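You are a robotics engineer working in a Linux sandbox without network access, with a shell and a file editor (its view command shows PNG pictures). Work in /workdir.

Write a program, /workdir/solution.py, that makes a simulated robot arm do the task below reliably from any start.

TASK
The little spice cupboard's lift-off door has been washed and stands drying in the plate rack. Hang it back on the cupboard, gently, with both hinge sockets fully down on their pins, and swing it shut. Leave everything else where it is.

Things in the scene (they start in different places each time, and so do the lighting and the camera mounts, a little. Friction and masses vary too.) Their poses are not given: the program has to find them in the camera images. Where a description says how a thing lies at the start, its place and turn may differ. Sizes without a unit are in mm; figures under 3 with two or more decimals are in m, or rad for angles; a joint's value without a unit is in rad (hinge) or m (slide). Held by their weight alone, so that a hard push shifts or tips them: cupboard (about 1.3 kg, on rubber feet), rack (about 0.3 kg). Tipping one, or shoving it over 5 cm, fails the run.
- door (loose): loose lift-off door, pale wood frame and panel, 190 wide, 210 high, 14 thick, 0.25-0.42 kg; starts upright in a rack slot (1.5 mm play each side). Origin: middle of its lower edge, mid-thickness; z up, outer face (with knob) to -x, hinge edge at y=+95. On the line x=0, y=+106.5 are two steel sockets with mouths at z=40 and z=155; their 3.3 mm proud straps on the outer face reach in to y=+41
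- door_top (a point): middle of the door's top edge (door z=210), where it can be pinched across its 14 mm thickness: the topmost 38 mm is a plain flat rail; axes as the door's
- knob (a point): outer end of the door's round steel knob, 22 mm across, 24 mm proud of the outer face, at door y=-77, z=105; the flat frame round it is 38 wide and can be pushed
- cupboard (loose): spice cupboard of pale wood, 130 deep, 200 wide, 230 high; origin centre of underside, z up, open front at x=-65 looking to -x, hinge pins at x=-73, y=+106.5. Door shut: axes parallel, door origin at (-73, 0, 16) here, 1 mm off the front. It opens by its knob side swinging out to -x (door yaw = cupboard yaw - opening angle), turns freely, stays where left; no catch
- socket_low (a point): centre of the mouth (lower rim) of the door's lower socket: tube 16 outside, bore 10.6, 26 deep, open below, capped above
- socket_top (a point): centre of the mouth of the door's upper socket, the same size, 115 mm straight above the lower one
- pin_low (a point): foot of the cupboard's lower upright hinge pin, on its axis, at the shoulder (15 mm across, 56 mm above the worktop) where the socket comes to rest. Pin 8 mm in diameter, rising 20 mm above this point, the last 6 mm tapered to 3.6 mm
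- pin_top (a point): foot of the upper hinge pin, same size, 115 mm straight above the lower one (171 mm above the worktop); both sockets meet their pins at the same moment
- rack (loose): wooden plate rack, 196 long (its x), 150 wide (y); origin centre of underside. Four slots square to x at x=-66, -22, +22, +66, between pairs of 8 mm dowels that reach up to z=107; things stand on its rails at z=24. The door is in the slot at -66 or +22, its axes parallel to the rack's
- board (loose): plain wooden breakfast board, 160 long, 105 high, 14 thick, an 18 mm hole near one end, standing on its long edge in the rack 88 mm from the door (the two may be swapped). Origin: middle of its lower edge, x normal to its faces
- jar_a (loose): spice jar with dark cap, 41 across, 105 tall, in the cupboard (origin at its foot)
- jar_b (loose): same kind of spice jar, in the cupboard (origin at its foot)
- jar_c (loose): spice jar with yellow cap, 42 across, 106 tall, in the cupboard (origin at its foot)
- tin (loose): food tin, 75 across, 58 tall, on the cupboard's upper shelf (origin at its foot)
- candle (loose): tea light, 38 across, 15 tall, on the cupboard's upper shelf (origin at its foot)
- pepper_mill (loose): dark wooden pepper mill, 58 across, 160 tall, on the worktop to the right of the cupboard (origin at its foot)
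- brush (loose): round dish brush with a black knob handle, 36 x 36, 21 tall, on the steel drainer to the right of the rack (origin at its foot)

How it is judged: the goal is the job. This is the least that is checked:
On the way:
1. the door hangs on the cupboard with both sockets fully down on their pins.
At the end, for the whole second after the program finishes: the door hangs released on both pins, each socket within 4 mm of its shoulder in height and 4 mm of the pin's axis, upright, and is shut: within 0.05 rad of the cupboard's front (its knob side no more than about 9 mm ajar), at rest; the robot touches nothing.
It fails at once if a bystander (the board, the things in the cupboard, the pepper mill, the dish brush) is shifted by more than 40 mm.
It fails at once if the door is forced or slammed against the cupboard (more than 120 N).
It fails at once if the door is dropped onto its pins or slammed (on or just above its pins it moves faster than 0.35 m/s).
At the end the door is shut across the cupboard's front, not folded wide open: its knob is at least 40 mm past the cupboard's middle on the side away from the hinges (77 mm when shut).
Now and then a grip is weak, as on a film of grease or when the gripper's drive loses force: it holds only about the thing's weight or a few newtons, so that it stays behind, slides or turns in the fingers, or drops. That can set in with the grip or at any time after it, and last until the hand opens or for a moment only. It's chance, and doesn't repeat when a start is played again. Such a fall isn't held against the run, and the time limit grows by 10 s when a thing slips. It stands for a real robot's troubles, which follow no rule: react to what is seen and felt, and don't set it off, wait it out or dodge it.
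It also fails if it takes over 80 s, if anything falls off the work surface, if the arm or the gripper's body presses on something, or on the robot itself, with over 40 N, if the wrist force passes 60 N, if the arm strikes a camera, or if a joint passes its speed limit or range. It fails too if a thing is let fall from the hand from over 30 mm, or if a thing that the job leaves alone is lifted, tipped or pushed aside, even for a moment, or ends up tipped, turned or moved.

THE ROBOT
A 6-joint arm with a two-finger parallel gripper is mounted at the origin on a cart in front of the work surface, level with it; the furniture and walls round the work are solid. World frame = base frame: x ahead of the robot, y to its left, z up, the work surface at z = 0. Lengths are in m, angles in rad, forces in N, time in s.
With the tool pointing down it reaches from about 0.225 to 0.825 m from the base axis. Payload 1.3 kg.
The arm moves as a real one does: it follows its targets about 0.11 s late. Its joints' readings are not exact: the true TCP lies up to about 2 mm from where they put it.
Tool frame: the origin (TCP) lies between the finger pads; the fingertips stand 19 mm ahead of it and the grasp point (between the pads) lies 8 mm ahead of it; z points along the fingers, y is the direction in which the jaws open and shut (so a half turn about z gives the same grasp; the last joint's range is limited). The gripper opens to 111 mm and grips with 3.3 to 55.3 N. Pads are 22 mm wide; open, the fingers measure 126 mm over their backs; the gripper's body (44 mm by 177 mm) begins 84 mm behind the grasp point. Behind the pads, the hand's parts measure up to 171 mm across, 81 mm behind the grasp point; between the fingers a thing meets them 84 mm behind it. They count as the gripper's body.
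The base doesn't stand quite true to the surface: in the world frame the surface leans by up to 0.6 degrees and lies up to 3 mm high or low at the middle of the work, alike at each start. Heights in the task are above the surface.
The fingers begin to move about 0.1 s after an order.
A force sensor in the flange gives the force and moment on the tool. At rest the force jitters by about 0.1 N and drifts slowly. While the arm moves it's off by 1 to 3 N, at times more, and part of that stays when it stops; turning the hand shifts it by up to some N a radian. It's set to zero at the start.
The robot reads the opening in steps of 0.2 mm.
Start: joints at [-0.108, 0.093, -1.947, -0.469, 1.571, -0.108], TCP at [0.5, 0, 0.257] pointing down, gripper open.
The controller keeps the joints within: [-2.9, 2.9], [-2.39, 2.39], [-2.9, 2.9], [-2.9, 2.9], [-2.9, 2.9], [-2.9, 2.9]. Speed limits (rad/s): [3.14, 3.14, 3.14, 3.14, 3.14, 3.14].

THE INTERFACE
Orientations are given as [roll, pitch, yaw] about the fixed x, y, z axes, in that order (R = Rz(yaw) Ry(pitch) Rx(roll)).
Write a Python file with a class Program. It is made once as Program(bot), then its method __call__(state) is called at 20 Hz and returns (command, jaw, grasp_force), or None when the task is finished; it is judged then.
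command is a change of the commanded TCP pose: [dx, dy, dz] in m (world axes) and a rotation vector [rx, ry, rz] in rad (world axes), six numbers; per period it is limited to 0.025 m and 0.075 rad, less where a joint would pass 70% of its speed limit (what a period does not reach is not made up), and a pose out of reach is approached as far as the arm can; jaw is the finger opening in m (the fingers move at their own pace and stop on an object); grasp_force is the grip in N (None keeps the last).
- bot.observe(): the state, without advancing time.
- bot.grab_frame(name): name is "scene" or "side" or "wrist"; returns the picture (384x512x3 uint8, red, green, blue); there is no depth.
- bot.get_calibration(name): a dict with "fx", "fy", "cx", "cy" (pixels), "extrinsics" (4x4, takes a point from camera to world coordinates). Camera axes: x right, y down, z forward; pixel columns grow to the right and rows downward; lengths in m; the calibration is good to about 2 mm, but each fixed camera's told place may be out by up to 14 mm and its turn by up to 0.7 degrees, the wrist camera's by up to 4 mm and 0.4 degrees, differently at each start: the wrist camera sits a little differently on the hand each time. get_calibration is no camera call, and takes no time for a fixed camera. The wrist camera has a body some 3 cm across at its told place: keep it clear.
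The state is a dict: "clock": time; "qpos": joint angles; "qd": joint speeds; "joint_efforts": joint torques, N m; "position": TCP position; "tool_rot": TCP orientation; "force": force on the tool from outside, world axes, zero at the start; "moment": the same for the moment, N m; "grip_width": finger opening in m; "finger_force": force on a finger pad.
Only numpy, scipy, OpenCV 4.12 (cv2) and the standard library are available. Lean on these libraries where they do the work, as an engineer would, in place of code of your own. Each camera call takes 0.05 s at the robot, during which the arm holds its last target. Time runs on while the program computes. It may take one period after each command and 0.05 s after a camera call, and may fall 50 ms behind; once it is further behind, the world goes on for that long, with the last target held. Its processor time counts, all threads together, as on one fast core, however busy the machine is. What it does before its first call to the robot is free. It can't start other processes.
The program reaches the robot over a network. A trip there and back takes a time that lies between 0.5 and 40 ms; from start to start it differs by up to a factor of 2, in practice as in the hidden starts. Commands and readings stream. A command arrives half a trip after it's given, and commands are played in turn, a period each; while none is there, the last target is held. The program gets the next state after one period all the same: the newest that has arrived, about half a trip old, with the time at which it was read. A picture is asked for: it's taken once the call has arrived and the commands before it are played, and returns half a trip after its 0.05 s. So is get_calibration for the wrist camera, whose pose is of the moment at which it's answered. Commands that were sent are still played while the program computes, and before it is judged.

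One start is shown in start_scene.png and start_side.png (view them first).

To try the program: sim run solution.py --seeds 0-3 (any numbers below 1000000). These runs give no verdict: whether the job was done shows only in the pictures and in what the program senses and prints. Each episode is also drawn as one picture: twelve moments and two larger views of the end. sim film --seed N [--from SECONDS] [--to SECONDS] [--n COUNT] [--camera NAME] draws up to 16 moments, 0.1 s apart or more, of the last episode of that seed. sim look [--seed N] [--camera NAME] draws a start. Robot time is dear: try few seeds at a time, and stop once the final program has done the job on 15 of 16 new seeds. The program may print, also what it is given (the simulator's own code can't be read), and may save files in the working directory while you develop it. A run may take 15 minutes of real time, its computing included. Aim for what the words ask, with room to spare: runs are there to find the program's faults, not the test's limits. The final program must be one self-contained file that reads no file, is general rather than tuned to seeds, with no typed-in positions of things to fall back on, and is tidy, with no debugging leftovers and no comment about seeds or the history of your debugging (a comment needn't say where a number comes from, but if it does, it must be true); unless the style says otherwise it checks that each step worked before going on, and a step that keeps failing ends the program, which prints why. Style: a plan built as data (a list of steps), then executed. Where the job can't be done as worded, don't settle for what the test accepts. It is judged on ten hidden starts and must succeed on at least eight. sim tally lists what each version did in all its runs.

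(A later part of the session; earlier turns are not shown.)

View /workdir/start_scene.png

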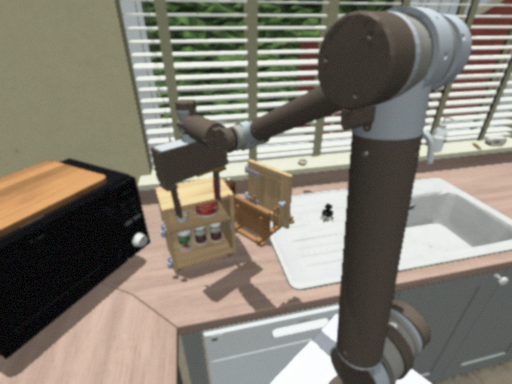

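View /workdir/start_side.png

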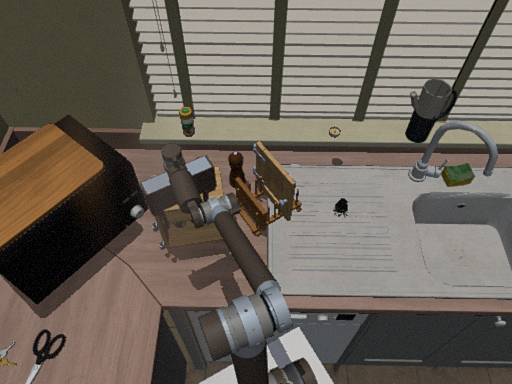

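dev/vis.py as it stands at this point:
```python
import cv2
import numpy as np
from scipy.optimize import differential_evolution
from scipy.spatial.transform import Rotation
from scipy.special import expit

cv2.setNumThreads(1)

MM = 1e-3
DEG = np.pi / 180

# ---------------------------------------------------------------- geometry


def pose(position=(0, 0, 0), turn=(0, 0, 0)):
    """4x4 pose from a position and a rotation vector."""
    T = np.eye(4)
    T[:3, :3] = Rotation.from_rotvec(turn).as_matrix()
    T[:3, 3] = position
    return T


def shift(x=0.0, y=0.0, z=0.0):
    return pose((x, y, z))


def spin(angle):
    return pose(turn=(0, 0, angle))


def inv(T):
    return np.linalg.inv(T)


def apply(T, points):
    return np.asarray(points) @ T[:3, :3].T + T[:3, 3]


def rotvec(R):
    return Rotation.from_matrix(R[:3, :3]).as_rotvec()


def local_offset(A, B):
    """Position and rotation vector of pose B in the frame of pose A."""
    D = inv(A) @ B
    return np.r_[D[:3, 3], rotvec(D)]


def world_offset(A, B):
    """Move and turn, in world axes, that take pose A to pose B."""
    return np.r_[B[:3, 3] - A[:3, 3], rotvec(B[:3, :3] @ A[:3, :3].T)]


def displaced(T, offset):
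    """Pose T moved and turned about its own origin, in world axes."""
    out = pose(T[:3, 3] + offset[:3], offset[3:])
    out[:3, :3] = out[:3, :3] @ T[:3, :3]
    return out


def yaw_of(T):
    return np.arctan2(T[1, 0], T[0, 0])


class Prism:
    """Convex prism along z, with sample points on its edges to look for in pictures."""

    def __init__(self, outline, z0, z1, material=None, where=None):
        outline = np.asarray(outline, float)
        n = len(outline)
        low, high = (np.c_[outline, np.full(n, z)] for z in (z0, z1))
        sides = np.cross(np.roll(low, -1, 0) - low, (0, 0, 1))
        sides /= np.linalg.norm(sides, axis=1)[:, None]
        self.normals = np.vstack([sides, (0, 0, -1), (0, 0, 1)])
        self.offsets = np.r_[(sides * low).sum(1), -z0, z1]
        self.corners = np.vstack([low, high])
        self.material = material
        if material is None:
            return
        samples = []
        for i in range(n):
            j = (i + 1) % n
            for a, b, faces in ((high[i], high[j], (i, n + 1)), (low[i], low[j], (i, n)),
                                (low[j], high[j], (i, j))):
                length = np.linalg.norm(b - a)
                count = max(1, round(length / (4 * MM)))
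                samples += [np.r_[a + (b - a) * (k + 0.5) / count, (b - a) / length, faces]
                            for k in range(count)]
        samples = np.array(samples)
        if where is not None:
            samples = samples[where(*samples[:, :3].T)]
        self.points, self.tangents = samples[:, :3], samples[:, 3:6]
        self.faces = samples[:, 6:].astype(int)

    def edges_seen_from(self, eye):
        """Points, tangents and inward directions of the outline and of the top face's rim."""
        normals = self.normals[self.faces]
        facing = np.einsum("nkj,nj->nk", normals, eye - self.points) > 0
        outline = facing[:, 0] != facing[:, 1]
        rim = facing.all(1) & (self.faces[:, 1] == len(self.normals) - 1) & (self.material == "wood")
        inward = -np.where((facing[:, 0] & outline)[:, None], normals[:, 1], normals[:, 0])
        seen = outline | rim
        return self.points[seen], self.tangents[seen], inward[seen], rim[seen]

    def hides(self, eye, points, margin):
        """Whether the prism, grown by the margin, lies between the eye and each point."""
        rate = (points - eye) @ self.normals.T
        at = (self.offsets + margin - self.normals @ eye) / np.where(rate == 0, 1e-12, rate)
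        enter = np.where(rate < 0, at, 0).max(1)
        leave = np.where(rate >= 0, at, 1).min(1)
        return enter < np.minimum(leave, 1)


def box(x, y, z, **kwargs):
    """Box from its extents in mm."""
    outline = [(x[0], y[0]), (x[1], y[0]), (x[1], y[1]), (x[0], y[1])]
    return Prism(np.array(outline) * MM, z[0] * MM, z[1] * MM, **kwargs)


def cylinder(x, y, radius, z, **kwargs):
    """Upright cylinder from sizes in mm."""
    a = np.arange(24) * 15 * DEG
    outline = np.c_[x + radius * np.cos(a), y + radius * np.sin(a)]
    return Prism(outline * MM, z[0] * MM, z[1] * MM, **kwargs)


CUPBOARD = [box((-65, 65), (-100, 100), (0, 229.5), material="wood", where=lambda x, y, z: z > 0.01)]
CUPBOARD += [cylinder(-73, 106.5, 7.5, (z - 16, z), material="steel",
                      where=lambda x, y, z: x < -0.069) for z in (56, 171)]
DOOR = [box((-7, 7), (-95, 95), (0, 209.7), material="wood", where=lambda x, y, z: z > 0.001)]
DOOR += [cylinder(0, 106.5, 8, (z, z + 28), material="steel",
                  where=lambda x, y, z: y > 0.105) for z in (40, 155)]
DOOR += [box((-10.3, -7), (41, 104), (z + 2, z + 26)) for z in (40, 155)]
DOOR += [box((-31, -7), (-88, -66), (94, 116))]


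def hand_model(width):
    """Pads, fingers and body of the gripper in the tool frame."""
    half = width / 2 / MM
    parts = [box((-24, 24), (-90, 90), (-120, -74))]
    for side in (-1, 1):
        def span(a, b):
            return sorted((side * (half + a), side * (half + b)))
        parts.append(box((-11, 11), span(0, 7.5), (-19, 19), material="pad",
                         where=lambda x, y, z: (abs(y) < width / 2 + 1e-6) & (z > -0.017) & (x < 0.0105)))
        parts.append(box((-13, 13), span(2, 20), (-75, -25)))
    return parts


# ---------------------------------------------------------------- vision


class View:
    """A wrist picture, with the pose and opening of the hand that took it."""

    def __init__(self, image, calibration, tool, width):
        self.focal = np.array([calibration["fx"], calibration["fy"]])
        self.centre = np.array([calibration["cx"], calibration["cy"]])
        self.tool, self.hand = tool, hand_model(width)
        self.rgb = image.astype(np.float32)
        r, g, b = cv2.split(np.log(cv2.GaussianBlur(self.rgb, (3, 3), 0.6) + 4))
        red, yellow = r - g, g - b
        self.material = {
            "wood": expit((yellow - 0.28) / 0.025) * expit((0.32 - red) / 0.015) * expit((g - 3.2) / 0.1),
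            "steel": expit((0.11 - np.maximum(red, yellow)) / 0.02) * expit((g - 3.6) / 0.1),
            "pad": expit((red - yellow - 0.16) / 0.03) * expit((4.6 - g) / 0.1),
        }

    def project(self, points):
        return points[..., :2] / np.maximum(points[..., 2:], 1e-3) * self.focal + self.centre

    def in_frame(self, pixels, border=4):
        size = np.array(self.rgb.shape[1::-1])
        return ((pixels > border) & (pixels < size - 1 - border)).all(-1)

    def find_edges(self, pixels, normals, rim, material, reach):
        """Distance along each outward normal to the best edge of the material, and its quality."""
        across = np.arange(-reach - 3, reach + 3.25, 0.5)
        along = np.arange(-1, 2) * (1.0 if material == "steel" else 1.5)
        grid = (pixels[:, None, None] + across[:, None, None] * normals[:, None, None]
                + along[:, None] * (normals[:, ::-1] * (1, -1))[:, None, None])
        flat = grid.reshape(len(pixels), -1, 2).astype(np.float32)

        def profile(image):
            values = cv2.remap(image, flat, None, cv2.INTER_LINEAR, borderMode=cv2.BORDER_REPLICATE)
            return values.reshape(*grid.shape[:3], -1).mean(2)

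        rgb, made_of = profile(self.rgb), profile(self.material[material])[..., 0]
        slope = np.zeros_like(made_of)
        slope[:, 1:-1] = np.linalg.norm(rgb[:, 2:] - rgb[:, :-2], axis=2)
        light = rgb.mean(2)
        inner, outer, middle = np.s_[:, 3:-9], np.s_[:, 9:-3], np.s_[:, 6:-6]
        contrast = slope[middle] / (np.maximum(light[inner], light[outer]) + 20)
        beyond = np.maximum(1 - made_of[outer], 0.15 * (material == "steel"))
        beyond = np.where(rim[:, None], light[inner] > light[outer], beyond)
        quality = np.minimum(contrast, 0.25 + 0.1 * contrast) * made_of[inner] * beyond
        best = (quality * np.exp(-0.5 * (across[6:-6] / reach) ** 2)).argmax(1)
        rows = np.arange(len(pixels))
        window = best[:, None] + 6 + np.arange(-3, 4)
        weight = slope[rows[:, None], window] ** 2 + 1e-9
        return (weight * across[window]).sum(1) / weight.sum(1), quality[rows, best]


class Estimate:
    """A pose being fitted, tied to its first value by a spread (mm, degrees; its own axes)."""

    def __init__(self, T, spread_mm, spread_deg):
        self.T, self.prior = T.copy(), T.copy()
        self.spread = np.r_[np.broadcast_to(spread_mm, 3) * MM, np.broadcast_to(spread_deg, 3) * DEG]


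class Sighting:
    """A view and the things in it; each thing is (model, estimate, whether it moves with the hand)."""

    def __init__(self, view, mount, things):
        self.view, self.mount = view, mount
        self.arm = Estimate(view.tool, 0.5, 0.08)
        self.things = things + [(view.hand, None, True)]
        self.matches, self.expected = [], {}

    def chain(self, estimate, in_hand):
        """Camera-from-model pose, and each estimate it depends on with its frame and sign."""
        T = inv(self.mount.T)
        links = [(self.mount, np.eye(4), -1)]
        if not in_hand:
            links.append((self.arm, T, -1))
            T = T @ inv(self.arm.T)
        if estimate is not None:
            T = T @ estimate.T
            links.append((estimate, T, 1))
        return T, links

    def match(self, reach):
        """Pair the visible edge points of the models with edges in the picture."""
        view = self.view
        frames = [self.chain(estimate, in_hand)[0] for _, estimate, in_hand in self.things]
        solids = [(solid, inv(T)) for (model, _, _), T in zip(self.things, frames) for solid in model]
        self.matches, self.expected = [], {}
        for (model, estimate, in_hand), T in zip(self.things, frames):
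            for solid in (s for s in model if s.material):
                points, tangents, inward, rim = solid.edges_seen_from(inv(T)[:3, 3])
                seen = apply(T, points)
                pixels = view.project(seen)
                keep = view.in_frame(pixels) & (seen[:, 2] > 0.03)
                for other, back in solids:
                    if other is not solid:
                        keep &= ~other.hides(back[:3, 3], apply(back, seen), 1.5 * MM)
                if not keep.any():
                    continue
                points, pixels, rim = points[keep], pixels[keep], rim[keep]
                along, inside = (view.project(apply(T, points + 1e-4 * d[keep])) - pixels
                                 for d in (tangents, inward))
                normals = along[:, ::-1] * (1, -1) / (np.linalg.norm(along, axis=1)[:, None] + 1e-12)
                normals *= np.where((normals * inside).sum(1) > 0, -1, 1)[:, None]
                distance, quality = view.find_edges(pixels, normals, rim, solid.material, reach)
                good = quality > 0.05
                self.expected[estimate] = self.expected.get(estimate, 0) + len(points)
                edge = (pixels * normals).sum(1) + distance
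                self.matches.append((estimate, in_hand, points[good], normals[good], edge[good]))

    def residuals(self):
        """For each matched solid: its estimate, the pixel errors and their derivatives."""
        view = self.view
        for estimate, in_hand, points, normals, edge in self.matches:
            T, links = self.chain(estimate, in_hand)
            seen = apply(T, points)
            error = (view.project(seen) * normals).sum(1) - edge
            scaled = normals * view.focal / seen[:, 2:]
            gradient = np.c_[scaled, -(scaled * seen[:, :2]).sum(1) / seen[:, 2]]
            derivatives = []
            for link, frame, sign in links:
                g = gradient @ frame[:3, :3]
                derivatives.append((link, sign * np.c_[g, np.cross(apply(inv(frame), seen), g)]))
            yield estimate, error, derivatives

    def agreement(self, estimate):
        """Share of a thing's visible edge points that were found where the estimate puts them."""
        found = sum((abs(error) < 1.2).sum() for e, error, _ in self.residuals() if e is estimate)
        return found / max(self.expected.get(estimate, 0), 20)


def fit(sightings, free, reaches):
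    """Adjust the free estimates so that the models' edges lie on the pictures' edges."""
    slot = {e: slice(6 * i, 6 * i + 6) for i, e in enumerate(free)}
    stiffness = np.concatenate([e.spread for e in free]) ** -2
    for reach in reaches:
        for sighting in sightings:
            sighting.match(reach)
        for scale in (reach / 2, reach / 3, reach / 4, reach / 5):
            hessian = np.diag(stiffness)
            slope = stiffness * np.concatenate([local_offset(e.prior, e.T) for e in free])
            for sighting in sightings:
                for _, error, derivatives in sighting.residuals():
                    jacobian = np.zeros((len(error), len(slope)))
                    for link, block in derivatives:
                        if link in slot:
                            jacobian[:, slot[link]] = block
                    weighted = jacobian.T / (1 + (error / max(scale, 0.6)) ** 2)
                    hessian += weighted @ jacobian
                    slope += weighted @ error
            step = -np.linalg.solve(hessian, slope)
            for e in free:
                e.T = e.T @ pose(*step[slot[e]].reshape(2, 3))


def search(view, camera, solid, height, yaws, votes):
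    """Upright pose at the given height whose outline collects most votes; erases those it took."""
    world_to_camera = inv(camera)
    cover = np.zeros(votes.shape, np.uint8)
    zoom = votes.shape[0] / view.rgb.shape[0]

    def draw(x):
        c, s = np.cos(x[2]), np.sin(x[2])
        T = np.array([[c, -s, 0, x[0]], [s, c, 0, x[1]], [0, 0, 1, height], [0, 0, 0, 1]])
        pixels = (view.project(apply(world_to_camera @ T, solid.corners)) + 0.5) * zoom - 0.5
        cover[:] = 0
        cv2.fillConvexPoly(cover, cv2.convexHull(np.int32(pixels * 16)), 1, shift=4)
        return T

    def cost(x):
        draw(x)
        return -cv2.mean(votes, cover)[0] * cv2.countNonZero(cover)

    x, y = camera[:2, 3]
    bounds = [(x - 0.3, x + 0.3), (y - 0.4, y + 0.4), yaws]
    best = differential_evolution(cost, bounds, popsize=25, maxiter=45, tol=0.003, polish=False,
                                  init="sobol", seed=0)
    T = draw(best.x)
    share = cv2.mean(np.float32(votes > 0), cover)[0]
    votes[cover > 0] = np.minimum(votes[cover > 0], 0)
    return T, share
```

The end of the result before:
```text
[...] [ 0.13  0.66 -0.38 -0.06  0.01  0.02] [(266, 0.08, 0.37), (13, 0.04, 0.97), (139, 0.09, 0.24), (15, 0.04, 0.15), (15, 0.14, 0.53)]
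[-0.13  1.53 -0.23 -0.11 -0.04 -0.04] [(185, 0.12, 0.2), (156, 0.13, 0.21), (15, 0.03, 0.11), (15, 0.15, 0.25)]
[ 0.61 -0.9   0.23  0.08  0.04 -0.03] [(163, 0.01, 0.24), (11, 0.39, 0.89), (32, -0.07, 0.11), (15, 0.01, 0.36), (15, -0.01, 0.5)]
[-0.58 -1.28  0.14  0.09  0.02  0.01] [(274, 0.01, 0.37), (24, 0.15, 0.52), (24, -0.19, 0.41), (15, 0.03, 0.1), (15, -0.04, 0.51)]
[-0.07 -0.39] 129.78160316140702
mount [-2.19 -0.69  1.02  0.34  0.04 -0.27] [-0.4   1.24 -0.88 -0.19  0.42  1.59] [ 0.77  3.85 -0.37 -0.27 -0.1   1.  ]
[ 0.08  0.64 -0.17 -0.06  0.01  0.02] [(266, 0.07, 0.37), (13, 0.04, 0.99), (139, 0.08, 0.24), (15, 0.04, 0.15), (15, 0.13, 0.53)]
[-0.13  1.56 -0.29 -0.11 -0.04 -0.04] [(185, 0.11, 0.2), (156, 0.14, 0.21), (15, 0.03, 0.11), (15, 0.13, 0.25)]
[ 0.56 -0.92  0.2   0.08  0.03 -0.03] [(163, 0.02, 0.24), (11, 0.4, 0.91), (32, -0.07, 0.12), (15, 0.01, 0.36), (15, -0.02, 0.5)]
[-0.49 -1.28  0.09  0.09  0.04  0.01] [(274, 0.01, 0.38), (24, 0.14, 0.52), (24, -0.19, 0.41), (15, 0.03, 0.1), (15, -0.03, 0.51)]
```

```bash
cd /workdir; cat > dev/ctl.py <<'E'


# ---------------------------------------------------------------- the arm

PERIOD = 0.05
DOWN = pose(turn=(np.pi, 0, 0))
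START = shift(0.5, 0, 0.257) @ DOWN
FULLY_OPEN = 111 * MM


class StepFailed(Exception):
    pass


class Arm:
    """Motions as generators that yield one command a period."""

    def __init__(self, bot):
        self.bot = bot
        self.state = None
        self.target = START
        self.jaw, self.grip_force = FULLY_OPEN, 20.0
        self.forces = deque(maxlen=4)

    def update(self, state):
        self.state = state
        self.forces.append(np.array(state["force"]))

    @property
    def tool(self):
        return pose(self.state["position"], Rotation.from_euler("xyz", self.state["tool_rot"]).as_rotvec())

    @property
    def force(self):
        return np.mean(self.forces, axis=0)

    @property
    def width(self):
        return self.state["grip_width"]

    def command(self, target):
        step, self.target = world_offset(self.target, target), target
        return step, self.jaw, self.grip_force

    def wait(self, seconds):
        for _ in range(round(seconds / PERIOD)):
            yield self.command(self.target)

    def move(self, waypoints, speed=0.3, blend=0.35, until=None):
        """Follow the waypoints with rounded corners; returns True if `until` cut it short."""
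        origin = self.target
        knots = np.array([world_offset(origin, T) for T in [origin] + waypoints])
        legs = np.linalg.norm(np.diff(knots, axis=0).reshape(-1, 2, 3), axis=2)
        speeds = np.broadcast_to(speed, len(legs))
        times = np.r_[0, np.cumsum(np.maximum(legs[:, 0] / speeds, legs[:, 1] / 0.9) + 1e-6)]
        clock = np.arange(-blend / 2, times[-1] + blend / 2 + PERIOD, PERIOD)
        path = np.column_stack([np.interp(clock, times, column) for column in knots.T])
        path = uniform_filter1d(path, 2 * int(blend / 2 / PERIOD) + 1, axis=0, mode="nearest")
        for offset in path[1:]:
            if until is not None and until():
                return True
            yield self.command(displaced(origin, offset))
        return False

    def settle(self, tolerance=0.15 * MM, limit=1.0):
        """Wait until the tool moves less than the tolerance in a period."""
        yield from self.wait(0.15)
        calm = 0
        for _ in range(round(limit / PERIOD)):
            before = self.tool
            yield self.command(self.target)
            drift = world_offset(before, self.tool) * (1, 1, 1, 0.25, 0.25, 0.25)
            calm = calm + 1 if np.linalg.norm(drift) < tolerance else 0
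            if calm == 2:
                return

    def set_jaw(self, opening, force):
        """Move the fingers and wait until they stop."""
        self.jaw, self.grip_force = opening, force
        yield from self.wait(0.25)
        for _ in range(30):
            before = self.width
            yield from self.wait(0.1)
            if abs(self.width - before) < 0.3 * MM:
                return

    def look(self):
        """A wrist picture, and the camera's told pose on the hand."""
        before = self.tool
        image = self.bot.grab_frame("wrist")
        calibration = self.bot.get_calibration("wrist")
        self.update(self.bot.observe())
        tool = displaced(before, world_offset(before, self.tool) / 2)
        return View(image, calibration, tool, self.width), inv(self.tool) @ calibration["extrinsics"]


# ---------------------------------------------------------------- the job

DOOR_HEIGHT = 210 * MM
HINGE_REACH = 106.5 * MM
PIN_LENGTH = 20 * MM
TOP_IN_RACK = 24 * MM + DOOR_HEIGHT
CARRY_HEIGHT = 170 * MM  # of the door's lower edge: above the rack, the board and the pepper mill
HANG_ANGLE = 27 * DEG
HOVER = PIN_LENGTH + 5 * MM
GRIP_FORCE = 50.0
AROUND_DOOR = 44 * MM

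# Tool poses in the door's frame; tool x runs to the hinge edge, so the camera looks down on the sockets.
ALONG_DOOR = spin(90 * DEG) @ DOWN
GRIP = shift(z=-31 * MM) @ ALONG_DOOR
SURVEY = shift(0.38, -0.11, 0.46) @ spin(-28 * DEG) @ pose(turn=(0, -15 * DEG, 0)) @ DOWN


def on_pins(opening, lift=0.0):
    """The door's pose in the cupboard's frame, with its sockets on the pins' axis."""
    return shift(-73 * MM, HINGE_REACH, 16 * MM + DOOR_HEIGHT + lift) @ spin(-opening) @ shift(y=-HINGE_REACH)


STAGE = shift(x=-28 * MM) @ on_pins(HANG_ANGLE, HOVER)


def raised(T, height):
    return shift(z=height) @ T


def require(condition, complaint):
    if not condition:
        raise StepFailed(complaint)


class Job:
    """The steps of the job, and what is known so far."""

    def __init__(self, arm):
        self.arm = arm
        self.mount = self.cupboard = self.door = None
        self.held = None
        self.sightings = []
        self.correction = np.eye(4)

    # Seeing

    def tool_for(self, T):
        """The reading at which the tool really is at T, going by the last picture."""
        return displaced(T, world_offset(self.sightings[-1].arm.T, self.sightings[-1].view.tool))

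    def sight(self, things):
        view, _ = self.arm.look()
        self.sightings.append(Sighting(view, self.mount, things))
        return self.sightings[-1]

    def measure(self, reaches=(8, 5, 3), rounds=1):
        """Take a picture of the cupboard and the standing door, and refit all such pictures."""
        sighting = self.sight([(CUPBOARD, self.cupboard, False), (DOOR, self.door, False)])
        free = [self.mount, self.cupboard, self.door] + [s.arm for s in self.sightings]
        fit(self.sightings, free, reaches, fresh=[sighting])
        fit(self.sightings, free, (3,))
        return sighting

    def glance(self, door, in_hand, reaches=(6, 3, 3)):
        """Measure the door against the cupboard within one picture."""
        sighting = self.sight([(CUPBOARD, self.cupboard, False), (DOOR, door, in_hand)])
        fit([sighting], [sighting.arm, door], reaches)
        return sighting

    def check_grip(self):
        """Measure the door in the fingers; fail if it has slid or turned since it was gripped."""
        door = Estimate(self.held, (0.4, 2, 2), (1.0, 0.4, 0.4))
        sighting = self.glance(door, True)
        require(sighting.agreement(door) > 0.5, "the door is not where it was gripped")
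        slip = local_offset(self.gripped, door.T)
        require(np.linalg.norm(slip[:3]) < 3 * MM and abs(slip[3]) < 1.2 * DEG, "the door has slipped")
        self.held = door.T
        return sighting

    def door_lost(self):
        return self.arm.width < 10 * MM

    # Steps

    def survey(self):
        arm = self.arm
        yield from arm.move([raised(arm.target, 0.06), SURVEY])
        yield from arm.settle(0.3 * MM)
        view, told = arm.look()
        self.mount = Estimate(told, 2.5, 0.25)
        camera = view.tool @ told
        votes = cv2.resize(view.material["wood"], None, fx=0.5, fy=0.5, interpolation=cv2.INTER_AREA) - 0.5
        cupboard = search(view, camera, CUPBOARD[0], 0, (-90 * DEG, 90 * DEG), votes)
        door = search(view, camera, DOOR[0], TOP_IN_RACK, (-200 * DEG, -20 * DEG), votes)
        self.cupboard = Estimate(cupboard, (30, 30, 2.5), (0.4, 0.4, 10))
        self.door = Estimate(door, (30, 30, 3), (0.4, 1.0, 10))
        sighting = Sighting(view, self.mount, [(CUPBOARD, self.cupboard, False), (DOOR, self.door, False)])
        self.sightings = [sighting]
        fit([sighting], [self.mount, self.cupboard, self.door], (12, 8, 5, 3))
        require(sighting.agreement(self.cupboard) > 0.6, "the cupboard is not found")
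        require(sighting.agreement(self.door) > 0.5, "the door is not found")

    def measure_cupboard(self):
        arm = self.arm
        yield from arm.move([self.cupboard.T @ shift(-0.13, 0.03, 0.33) @ pose(turn=(0, -25 * DEG, 0)) @ DOWN])
        yield from arm.settle()
        require(self.measure().agreement(self.cupboard) > 0.6, "the cupboard is not seen clearly")

    def measure_door(self):
        arm = self.arm
        arm.jaw = FULLY_OPEN
        yield from arm.move([self.door.T @ shift(-0.045, -0.02, 0.11) @ pose(turn=(10 * DEG, 0, 0)) @ ALONG_DOOR])
        yield from arm.settle()
        require(self.measure().agreement(self.door) > 0.6, "the door is not seen clearly")

    def grip(self):
        arm = self.arm
        arm.jaw = AROUND_DOOR
        yield from arm.move([raised(self.door.T @ GRIP, 0.065)], 0.2)
        yield from arm.settle()
        self.measure((5, 3))
        rest = arm.force
        bumped = yield from arm.move([self.tool_for(self.door.T @ GRIP)], 0.12,
                                     until=lambda: arm.force[2] - rest[2] > 6)
        require(not bumped, "the fingers met something on the way down")
        yield from arm.settle()
        self.centre_on_door()
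        yield from arm.move([self.tool_for(self.door.T @ GRIP)], 0.05, 0.15)
        yield from arm.settle()
        self.unloaded = arm.force
        yield from arm.set_jaw(0.0, GRIP_FORCE)
        require(abs(arm.width - 14 * MM) < 3 * MM, "the fingers did not close on the door")
        self.held = self.gripped = inv(GRIP)
        self.check_grip()
        self.gripped = self.held

    def centre_on_door(self):
        sighting = self.sight([(CUPBOARD, self.cupboard, False), (DOOR, self.door, False)])
        fit([sighting], [sighting.arm], (6, 3))
        require(sighting.agreement(self.door) > 0.5, "the door is not between the fingers")

    def lift(self):
        arm = self.arm
        up = self.door.T[:3, 2]
        yield from arm.move([shift(*up * 0.02) @ arm.target], 0.05)
        yield from arm.settle(0.4 * MM)
        self.check_grip()
        self.weight = self.unloaded[2] - arm.force[2]

    def carry(self):
        arm, cupboard = self.arm, self.cupboard.T
        start = inv(cupboard) @ arm.target @ self.held
        height = CARRY_HEIGHT + DOOR_HEIGHT
        above = shift(z=height - start[2, 3]) @ start
        socket = apply(start, (0, HINGE_REACH, 0))
        corner = (shift(min(socket[0], -0.115), -0.14, height) @ spin((yaw_of(start) - HANG_ANGLE) / 2)
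                  @ shift(y=-HINGE_REACH))
        over_stage = shift(-0.012, 0, height - STAGE[2, 3]) @ STAGE
        path = [cupboard @ T @ inv(self.held) for T in (above, corner, over_stage, STAGE)]
        lost = yield from arm.move(path, (0.15, 0.3, 0.3, 0.2), until=self.door_lost)
        require(not lost, "the door has dropped")
        yield from arm.settle(0.3 * MM)
        self.check_grip()

    def align(self):
        arm = self.arm
        goal = self.cupboard.T @ on_pins(HANG_ANGLE, HOVER)
        yield from arm.move([self.tool_for(goal @ inv(self.held))], 0.08, 0.25)
        for _ in range(5):
            yield from arm.settle()
            sighting = self.check_grip()
            require(sighting.agreement(self.cupboard) > 0.5, "the cupboard is not seen clearly")
            door = sighting.arm.T @ self.held
            miss = apply(inv(goal) @ door, SOCKETS) - SOCKETS
            print('miss', miss.ravel() * 1000)
            if np.linalg.norm(miss[:, :2], axis=1).max() < 0.9 * MM:
                return
            error = world_offset(sighting.arm.T, goal @ inv(self.held))
            yield from arm.move([displaced(arm.target, 0.8 * error)], 0.05, 0.15)
        raise StepFailed("the sockets do not come over the pins")

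    def lower(self):
        arm = self.arm
        up = self.cupboard.T[:3, 2]
        door = inv(self.cupboard.T) @ self.sightings[-1].arm.T @ self.held
        drop = door[2, 3] - on_pins(0)[2, 3]
        top, rest = arm.tool, arm.force

        def resting():
            return arm.forces[-1][2] - rest[2] > 6

        yield from arm.move([shift(*-up * (drop - 4 * MM)) @ arm.target, shift(*-up * (drop + 5 * MM)) @ arm.target],
                            (0.025, 0.012), 0.15, until=resting)
        left = drop - (top[2, 3] - arm.tool[2, 3])
        print('left', left * 1000, arm.force - rest)
        yield from arm.move([raised(arm.target, arm.tool[2, 3] - arm.target[2, 3])], 0.05, 0.15)
        require(left < 3 * MM, "the sockets did not go down on the pins")

    def release(self):
        arm = self.arm
        yield from arm.set_jaw(AROUND_DOOR - 8 * MM, 20.0)
        yield from arm.move([raised(arm.target, 0.085)], 0.15)
        self.opening = HANG_ANGLE
        yield from self.check_hung()

    def check_hung(self):
        """Look at the free door from above; it must be down on its pins. Updates its opening."""
        arm = self.arm
        overview = self.cupboard.T @ shift(-0.16, 0.01, 0.34) @ pose(turn=(0, -22 * DEG, 0)) @ DOWN
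        arm.jaw = 0.0
        yield from arm.move([overview])
        yield from arm.settle(0.3 * MM)
        door = Estimate(self.cupboard.T @ on_pins(self.opening), (8, 4, 3), (1.0, 0.7, 5))
        sighting = self.glance(door, False, (12, 8, 5, 3))
        require(sighting.agreement(door) > 0.4, "the door is not seen on the cupboard")
        hung = inv(self.cupboard.T) @ door.T
        self.opening = -yaw_of(hung)
        miss = apply(hung, SOCKETS) - apply(on_pins(0), SOCKETS)
        print('hung', miss.ravel() * 1000, self.opening)
        require(abs(miss).max() < 4 * MM, "the door does not hang down on its pins")

    def shut(self):
        arm = self.arm

        def pusher(opening, gap=0.0):
            return self.cupboard.T @ on_pins(opening) @ shift(-14.5 * MM - gap, -0.06, -2 * MM) @ ALONG_DOOR

        behind = pusher(self.opening, 12 * MM)
        yield from arm.move([raised(behind, 0.05), behind], (0.3, 0.12))
        arc = np.linspace(self.opening, min(self.opening, 0.06), 8)
        yield from arm.move([pusher(a) for a in arc], 0.04)
        rest = arm.force
        yield from arm.move([pusher(0.0, 1 * MM)], 0.01, 0.15, until=lambda: np.linalg.norm(arm.force - rest) > 2.5)
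        yield from arm.wait(0.2)
        clear = pusher(0.0, 15 * MM)
        yield from arm.move([clear, raised(clear, 0.06)], (0.06, 0.2))
        self.opening = 0.0
        yield from self.check_hung()
        require(self.opening < 0.02, "the door is still ajar")


PLAN = [Job.survey, Job.measure_cupboard, Job.measure_door, Job.grip, Job.lift, Job.carry, Job.align, Job.lower,
        Job.release, Job.shut]


class Program:
    def __init__(self, bot):
        self.arm = Arm(bot)
        self.job = Job(self.arm)
        self.commands = self.execute()

    def __call__(self, state):
        self.arm.update(state)
        return next(self.commands, None)

    def execute(self):
        for step in PLAN:
            print(step.__name__, self.arm.state['clock'])
            try:
                yield from step(self.job)
            except StepFailed as e:
                print('failed', e)
                return
E
python3 - <<'E'
s=open('/workdir/dev/vis.py').read()
s=s.replace("import cv2\nimport numpy as np\n","from collections import deque\n\nimport cv2\nimport numpy as np\nfrom scipy.ndimage import uniform_filter1d\n")
s=s.replace('''DOOR = [box((-7, 7), (-95, 95), (0, 209.7), material="wood", where=lambda x, y, z: z > 0.001)]
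DOOR += [cylinder(0, 106.5, 8, (z, z + 28), material="steel",
                  where=lambda x, y, z: y > 0.105) for z in (40, 155)]
DOOR += [box((-10.3, -7), (41, 104), (z + 2, z + 26)) for z in (40, 155)]
DOOR += [box((-31, -7), (-88, -66), (94, 116))]
''','''
# The door's frame here has its origin at the middle of the top edge.
DOOR = [box((-7, 7), (-95, 95), (-210, -0.3), material="wood", where=lambda x, y, z: z > -0.209)]
DOOR += [cylinder(0, 106.5, 8, (z, z + 28), material="steel",
                  where=lambda x, y, z: y > 0.105) for z in (-170, -55)]
DOOR += [box((-10.3, -7), (41, 104), (z + 2, z + 26)) for z in (-170, -55)]
DOOR += [box((-31, -7), (-88, -66), (-116, -94))]
SOCKETS = np.array([(0, 106.5, -170), (0, 106.5, -55)]) * MM
''')
s=s.replace("def fit(sightings, free, reaches):","def fit(sightings, free, reaches, fresh=None):").replace("""        for sighting in sightings:
            sighting.match(reach)""","""        for sighting in fresh or sightings:
            sighting.match(reach)""")
s=s.replace("Estimate(view.tool, 0.5, 0.08)","Estimate(view.tool, 1.0, 0.12)")
s=s.replace("""    share = cv2.mean(np.float32(votes > 0), cover)[0]
""","").replace("return T, share","return T")
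open('/workdir/solution.py','w').write(s+open('/workdir/dev/ctl.py').read())
E
cat > dev/wrap_tail.py <<'E'


# ---- development logging
import pickle, time, builtins
np.set_printoptions(precision=2, suppress=True, linewidth=200)
_LOG=dict(states=[],views=[],sight=[])
_K=np.r_[[1000]*3,[57.3]*3]
_fit=fit
def fit(sightings, free, reaches, **k):
    _fit(sightings, free, reaches, **k)
    s=sightings[-1]
    rec=dict(t=_P.arm.state['clock'],img=s.view.rgb.astype(np.uint8),pts=[],tool=s.view.tool,arm=s.arm.T,mount=s.mount.T,
             things=[(e.T,e.prior,ih) for _,e,ih in s.things if e is not None],w=_P.arm.width,K=(s.view.focal,s.view.centre),
             agree=[s.agreement(e) for _,e,_ in s.things])
    for (e,ih,pts,n,edge),(_,err,_) in zip(s.matches,s.residuals()):
        rec['pts'].append((s.view.project(apply(s.chain(e,ih)[0],pts)),n,err))
    if _LOG['sight'] and _LOG['sight'][-1][0]==id(s): _LOG['sight'].pop()
    _LOG['sight'].append((id(s),rec)); _KEEP.append(s)
_KEEP=[]
_Program=Program
class Program(_Program):
    def __init__(s,bot):
        global _P; _P=s
        super().__init__(bot)
    def __call__(s,st):
        r=None
        try:
            r=super().__call__(st)
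            _LOG['states'].append((st,s.arm.target,s.arm.jaw))
        finally:
            if r is None:
                n=f'/workdir/dev/logs/{time.time_ns()%10**13//10**6}.pkl'; print('log',n,'end',st['clock'])
                pickle.dump(_LOG,open(n,'wb'))
        return r
E
mkdir -p dev/logs; cat > dev/run.sh <<'E'
cd /workdir; cat solution.py dev/wrap_tail.py > dev/logged.py; sim run dev/logged.py --seeds $1
E
cat > dev/show.py <<'E'
import sys,pickle,numpy as np,cv2
from scipy.spatial.transform import Rotation as Rot
np.set_printoptions(precision=1,suppress=True,linewidth=220,floatmode='fixed')
L=pickle.load(open(f'/workdir/dev/logs/{sys.argv[1]}.pkl','rb'))
def off(A,B):
    D=np.linalg.inv(A)@B; return np.r_[D[:3,3]*1000,Rot.from_matrix(D[:3,:3]).as_rotvec(degrees=True)]
if sys.argv[2]=='s':
    a,b=float(sys.argv[3]),float(sys.argv[4]); k=int(sys.argv[5]) if len(sys.argv)>5 else 1
    for st,T,jaw in [x for x in L['states'] if a<=x[0]['clock']<=b][::k]:
        print(f"{st['clock']:.2f}",T[:3,3]*1000,'e',(st['position']-T[:3,3])*1000,(Rot.from_euler('xyz',st['tool_rot'])*Rot.from_matrix(T[:3,:3]).inv()).as_rotvec()*1000,'F',st['force'],f"w{st['grip_width']*1000:.1f} ff{st['finger_force']:.1f}")
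else:
    np.set_printoptions(precision=2)
    I=[]
    sel=[int(x) for x in sys.argv[3:]] or range(len(L['sight']))
    z=2 if len(sel)<=4 else 1
    for i,(_,r) in enumerate(L['sight']):
        print(i,f"{r['t']:.1f}",'agree',np.array(r['agree']),'arm',off(r['tool'],r['arm']),'door',off(r['things'][-1][1],r['things'][-1][0]))
        if i not in sel: continue
        im=cv2.resize(r['img'][...,::-1],None,fx=z,fy=z,interpolation=cv2.INTER_CUBIC).copy()
        for px,n,err in r['pts']:
            for p,nn,e in zip(px,n,err):
                a=tuple(np.int32((p+.5)*z)); b=tuple(np.int32((p-nn*e+.5)*z))
                cv2.line(im,a,b,(0,0,255),1); cv2.circle(im,a,z-1,(255,0,0) if abs(e)<1.2 else (0,0,255),-1)
        cv2.putText(im,f"{i} {r['t']:.1f}",(5,im.shape[0]-8),0,.6,(255,255,255),1);I.append(im)
    c=2 if z==2 else 4
    while len(I)%c: I.append(I[0]*0)
    cv2.imwrite('/workdir/dev/t.png',np.vstack([np.hstack(I[i:i+c]) for i in range(0,len(I),c)]))
E
sh dev/run.sh 1
```

```text
seed 1: ran (33.45 s, 1.27 s of it while the program computed)
  peaks (forces smoothed over 0.04 s; joint_speed as a share of its limit): {'wrist_N': 4.66, 'joint_speed': 0.33}
  printed:
    survey 0.0
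    measure_cupboard 1.925
    measure_door 4.8583
    grip 6.9917
    lift 10.825
    carry 11.9583
    align 15.9917
    miss [-0.77  0.11  0.8  -0.43 -0.1   0.8 ]
    lower 16.925
    left -3.3239946242438476 [-1.8  -0.94  3.26]
    release 18.925
    hung [ 0.33 -2.25 -3.37 -0.15 -2.02 -3.37] 0.44529684086873544
    shut 22.6083
    hung [-0.2   1.01 -0.99  0.03 -1.46 -1.01] 0.05079585513781823
    failed the door is still ajar
    log /workdir/dev/logs/4065022.pkl end 31.9667
seed 1 drawn, picture: /workdir/pics/film_4_1.png
1 run
```

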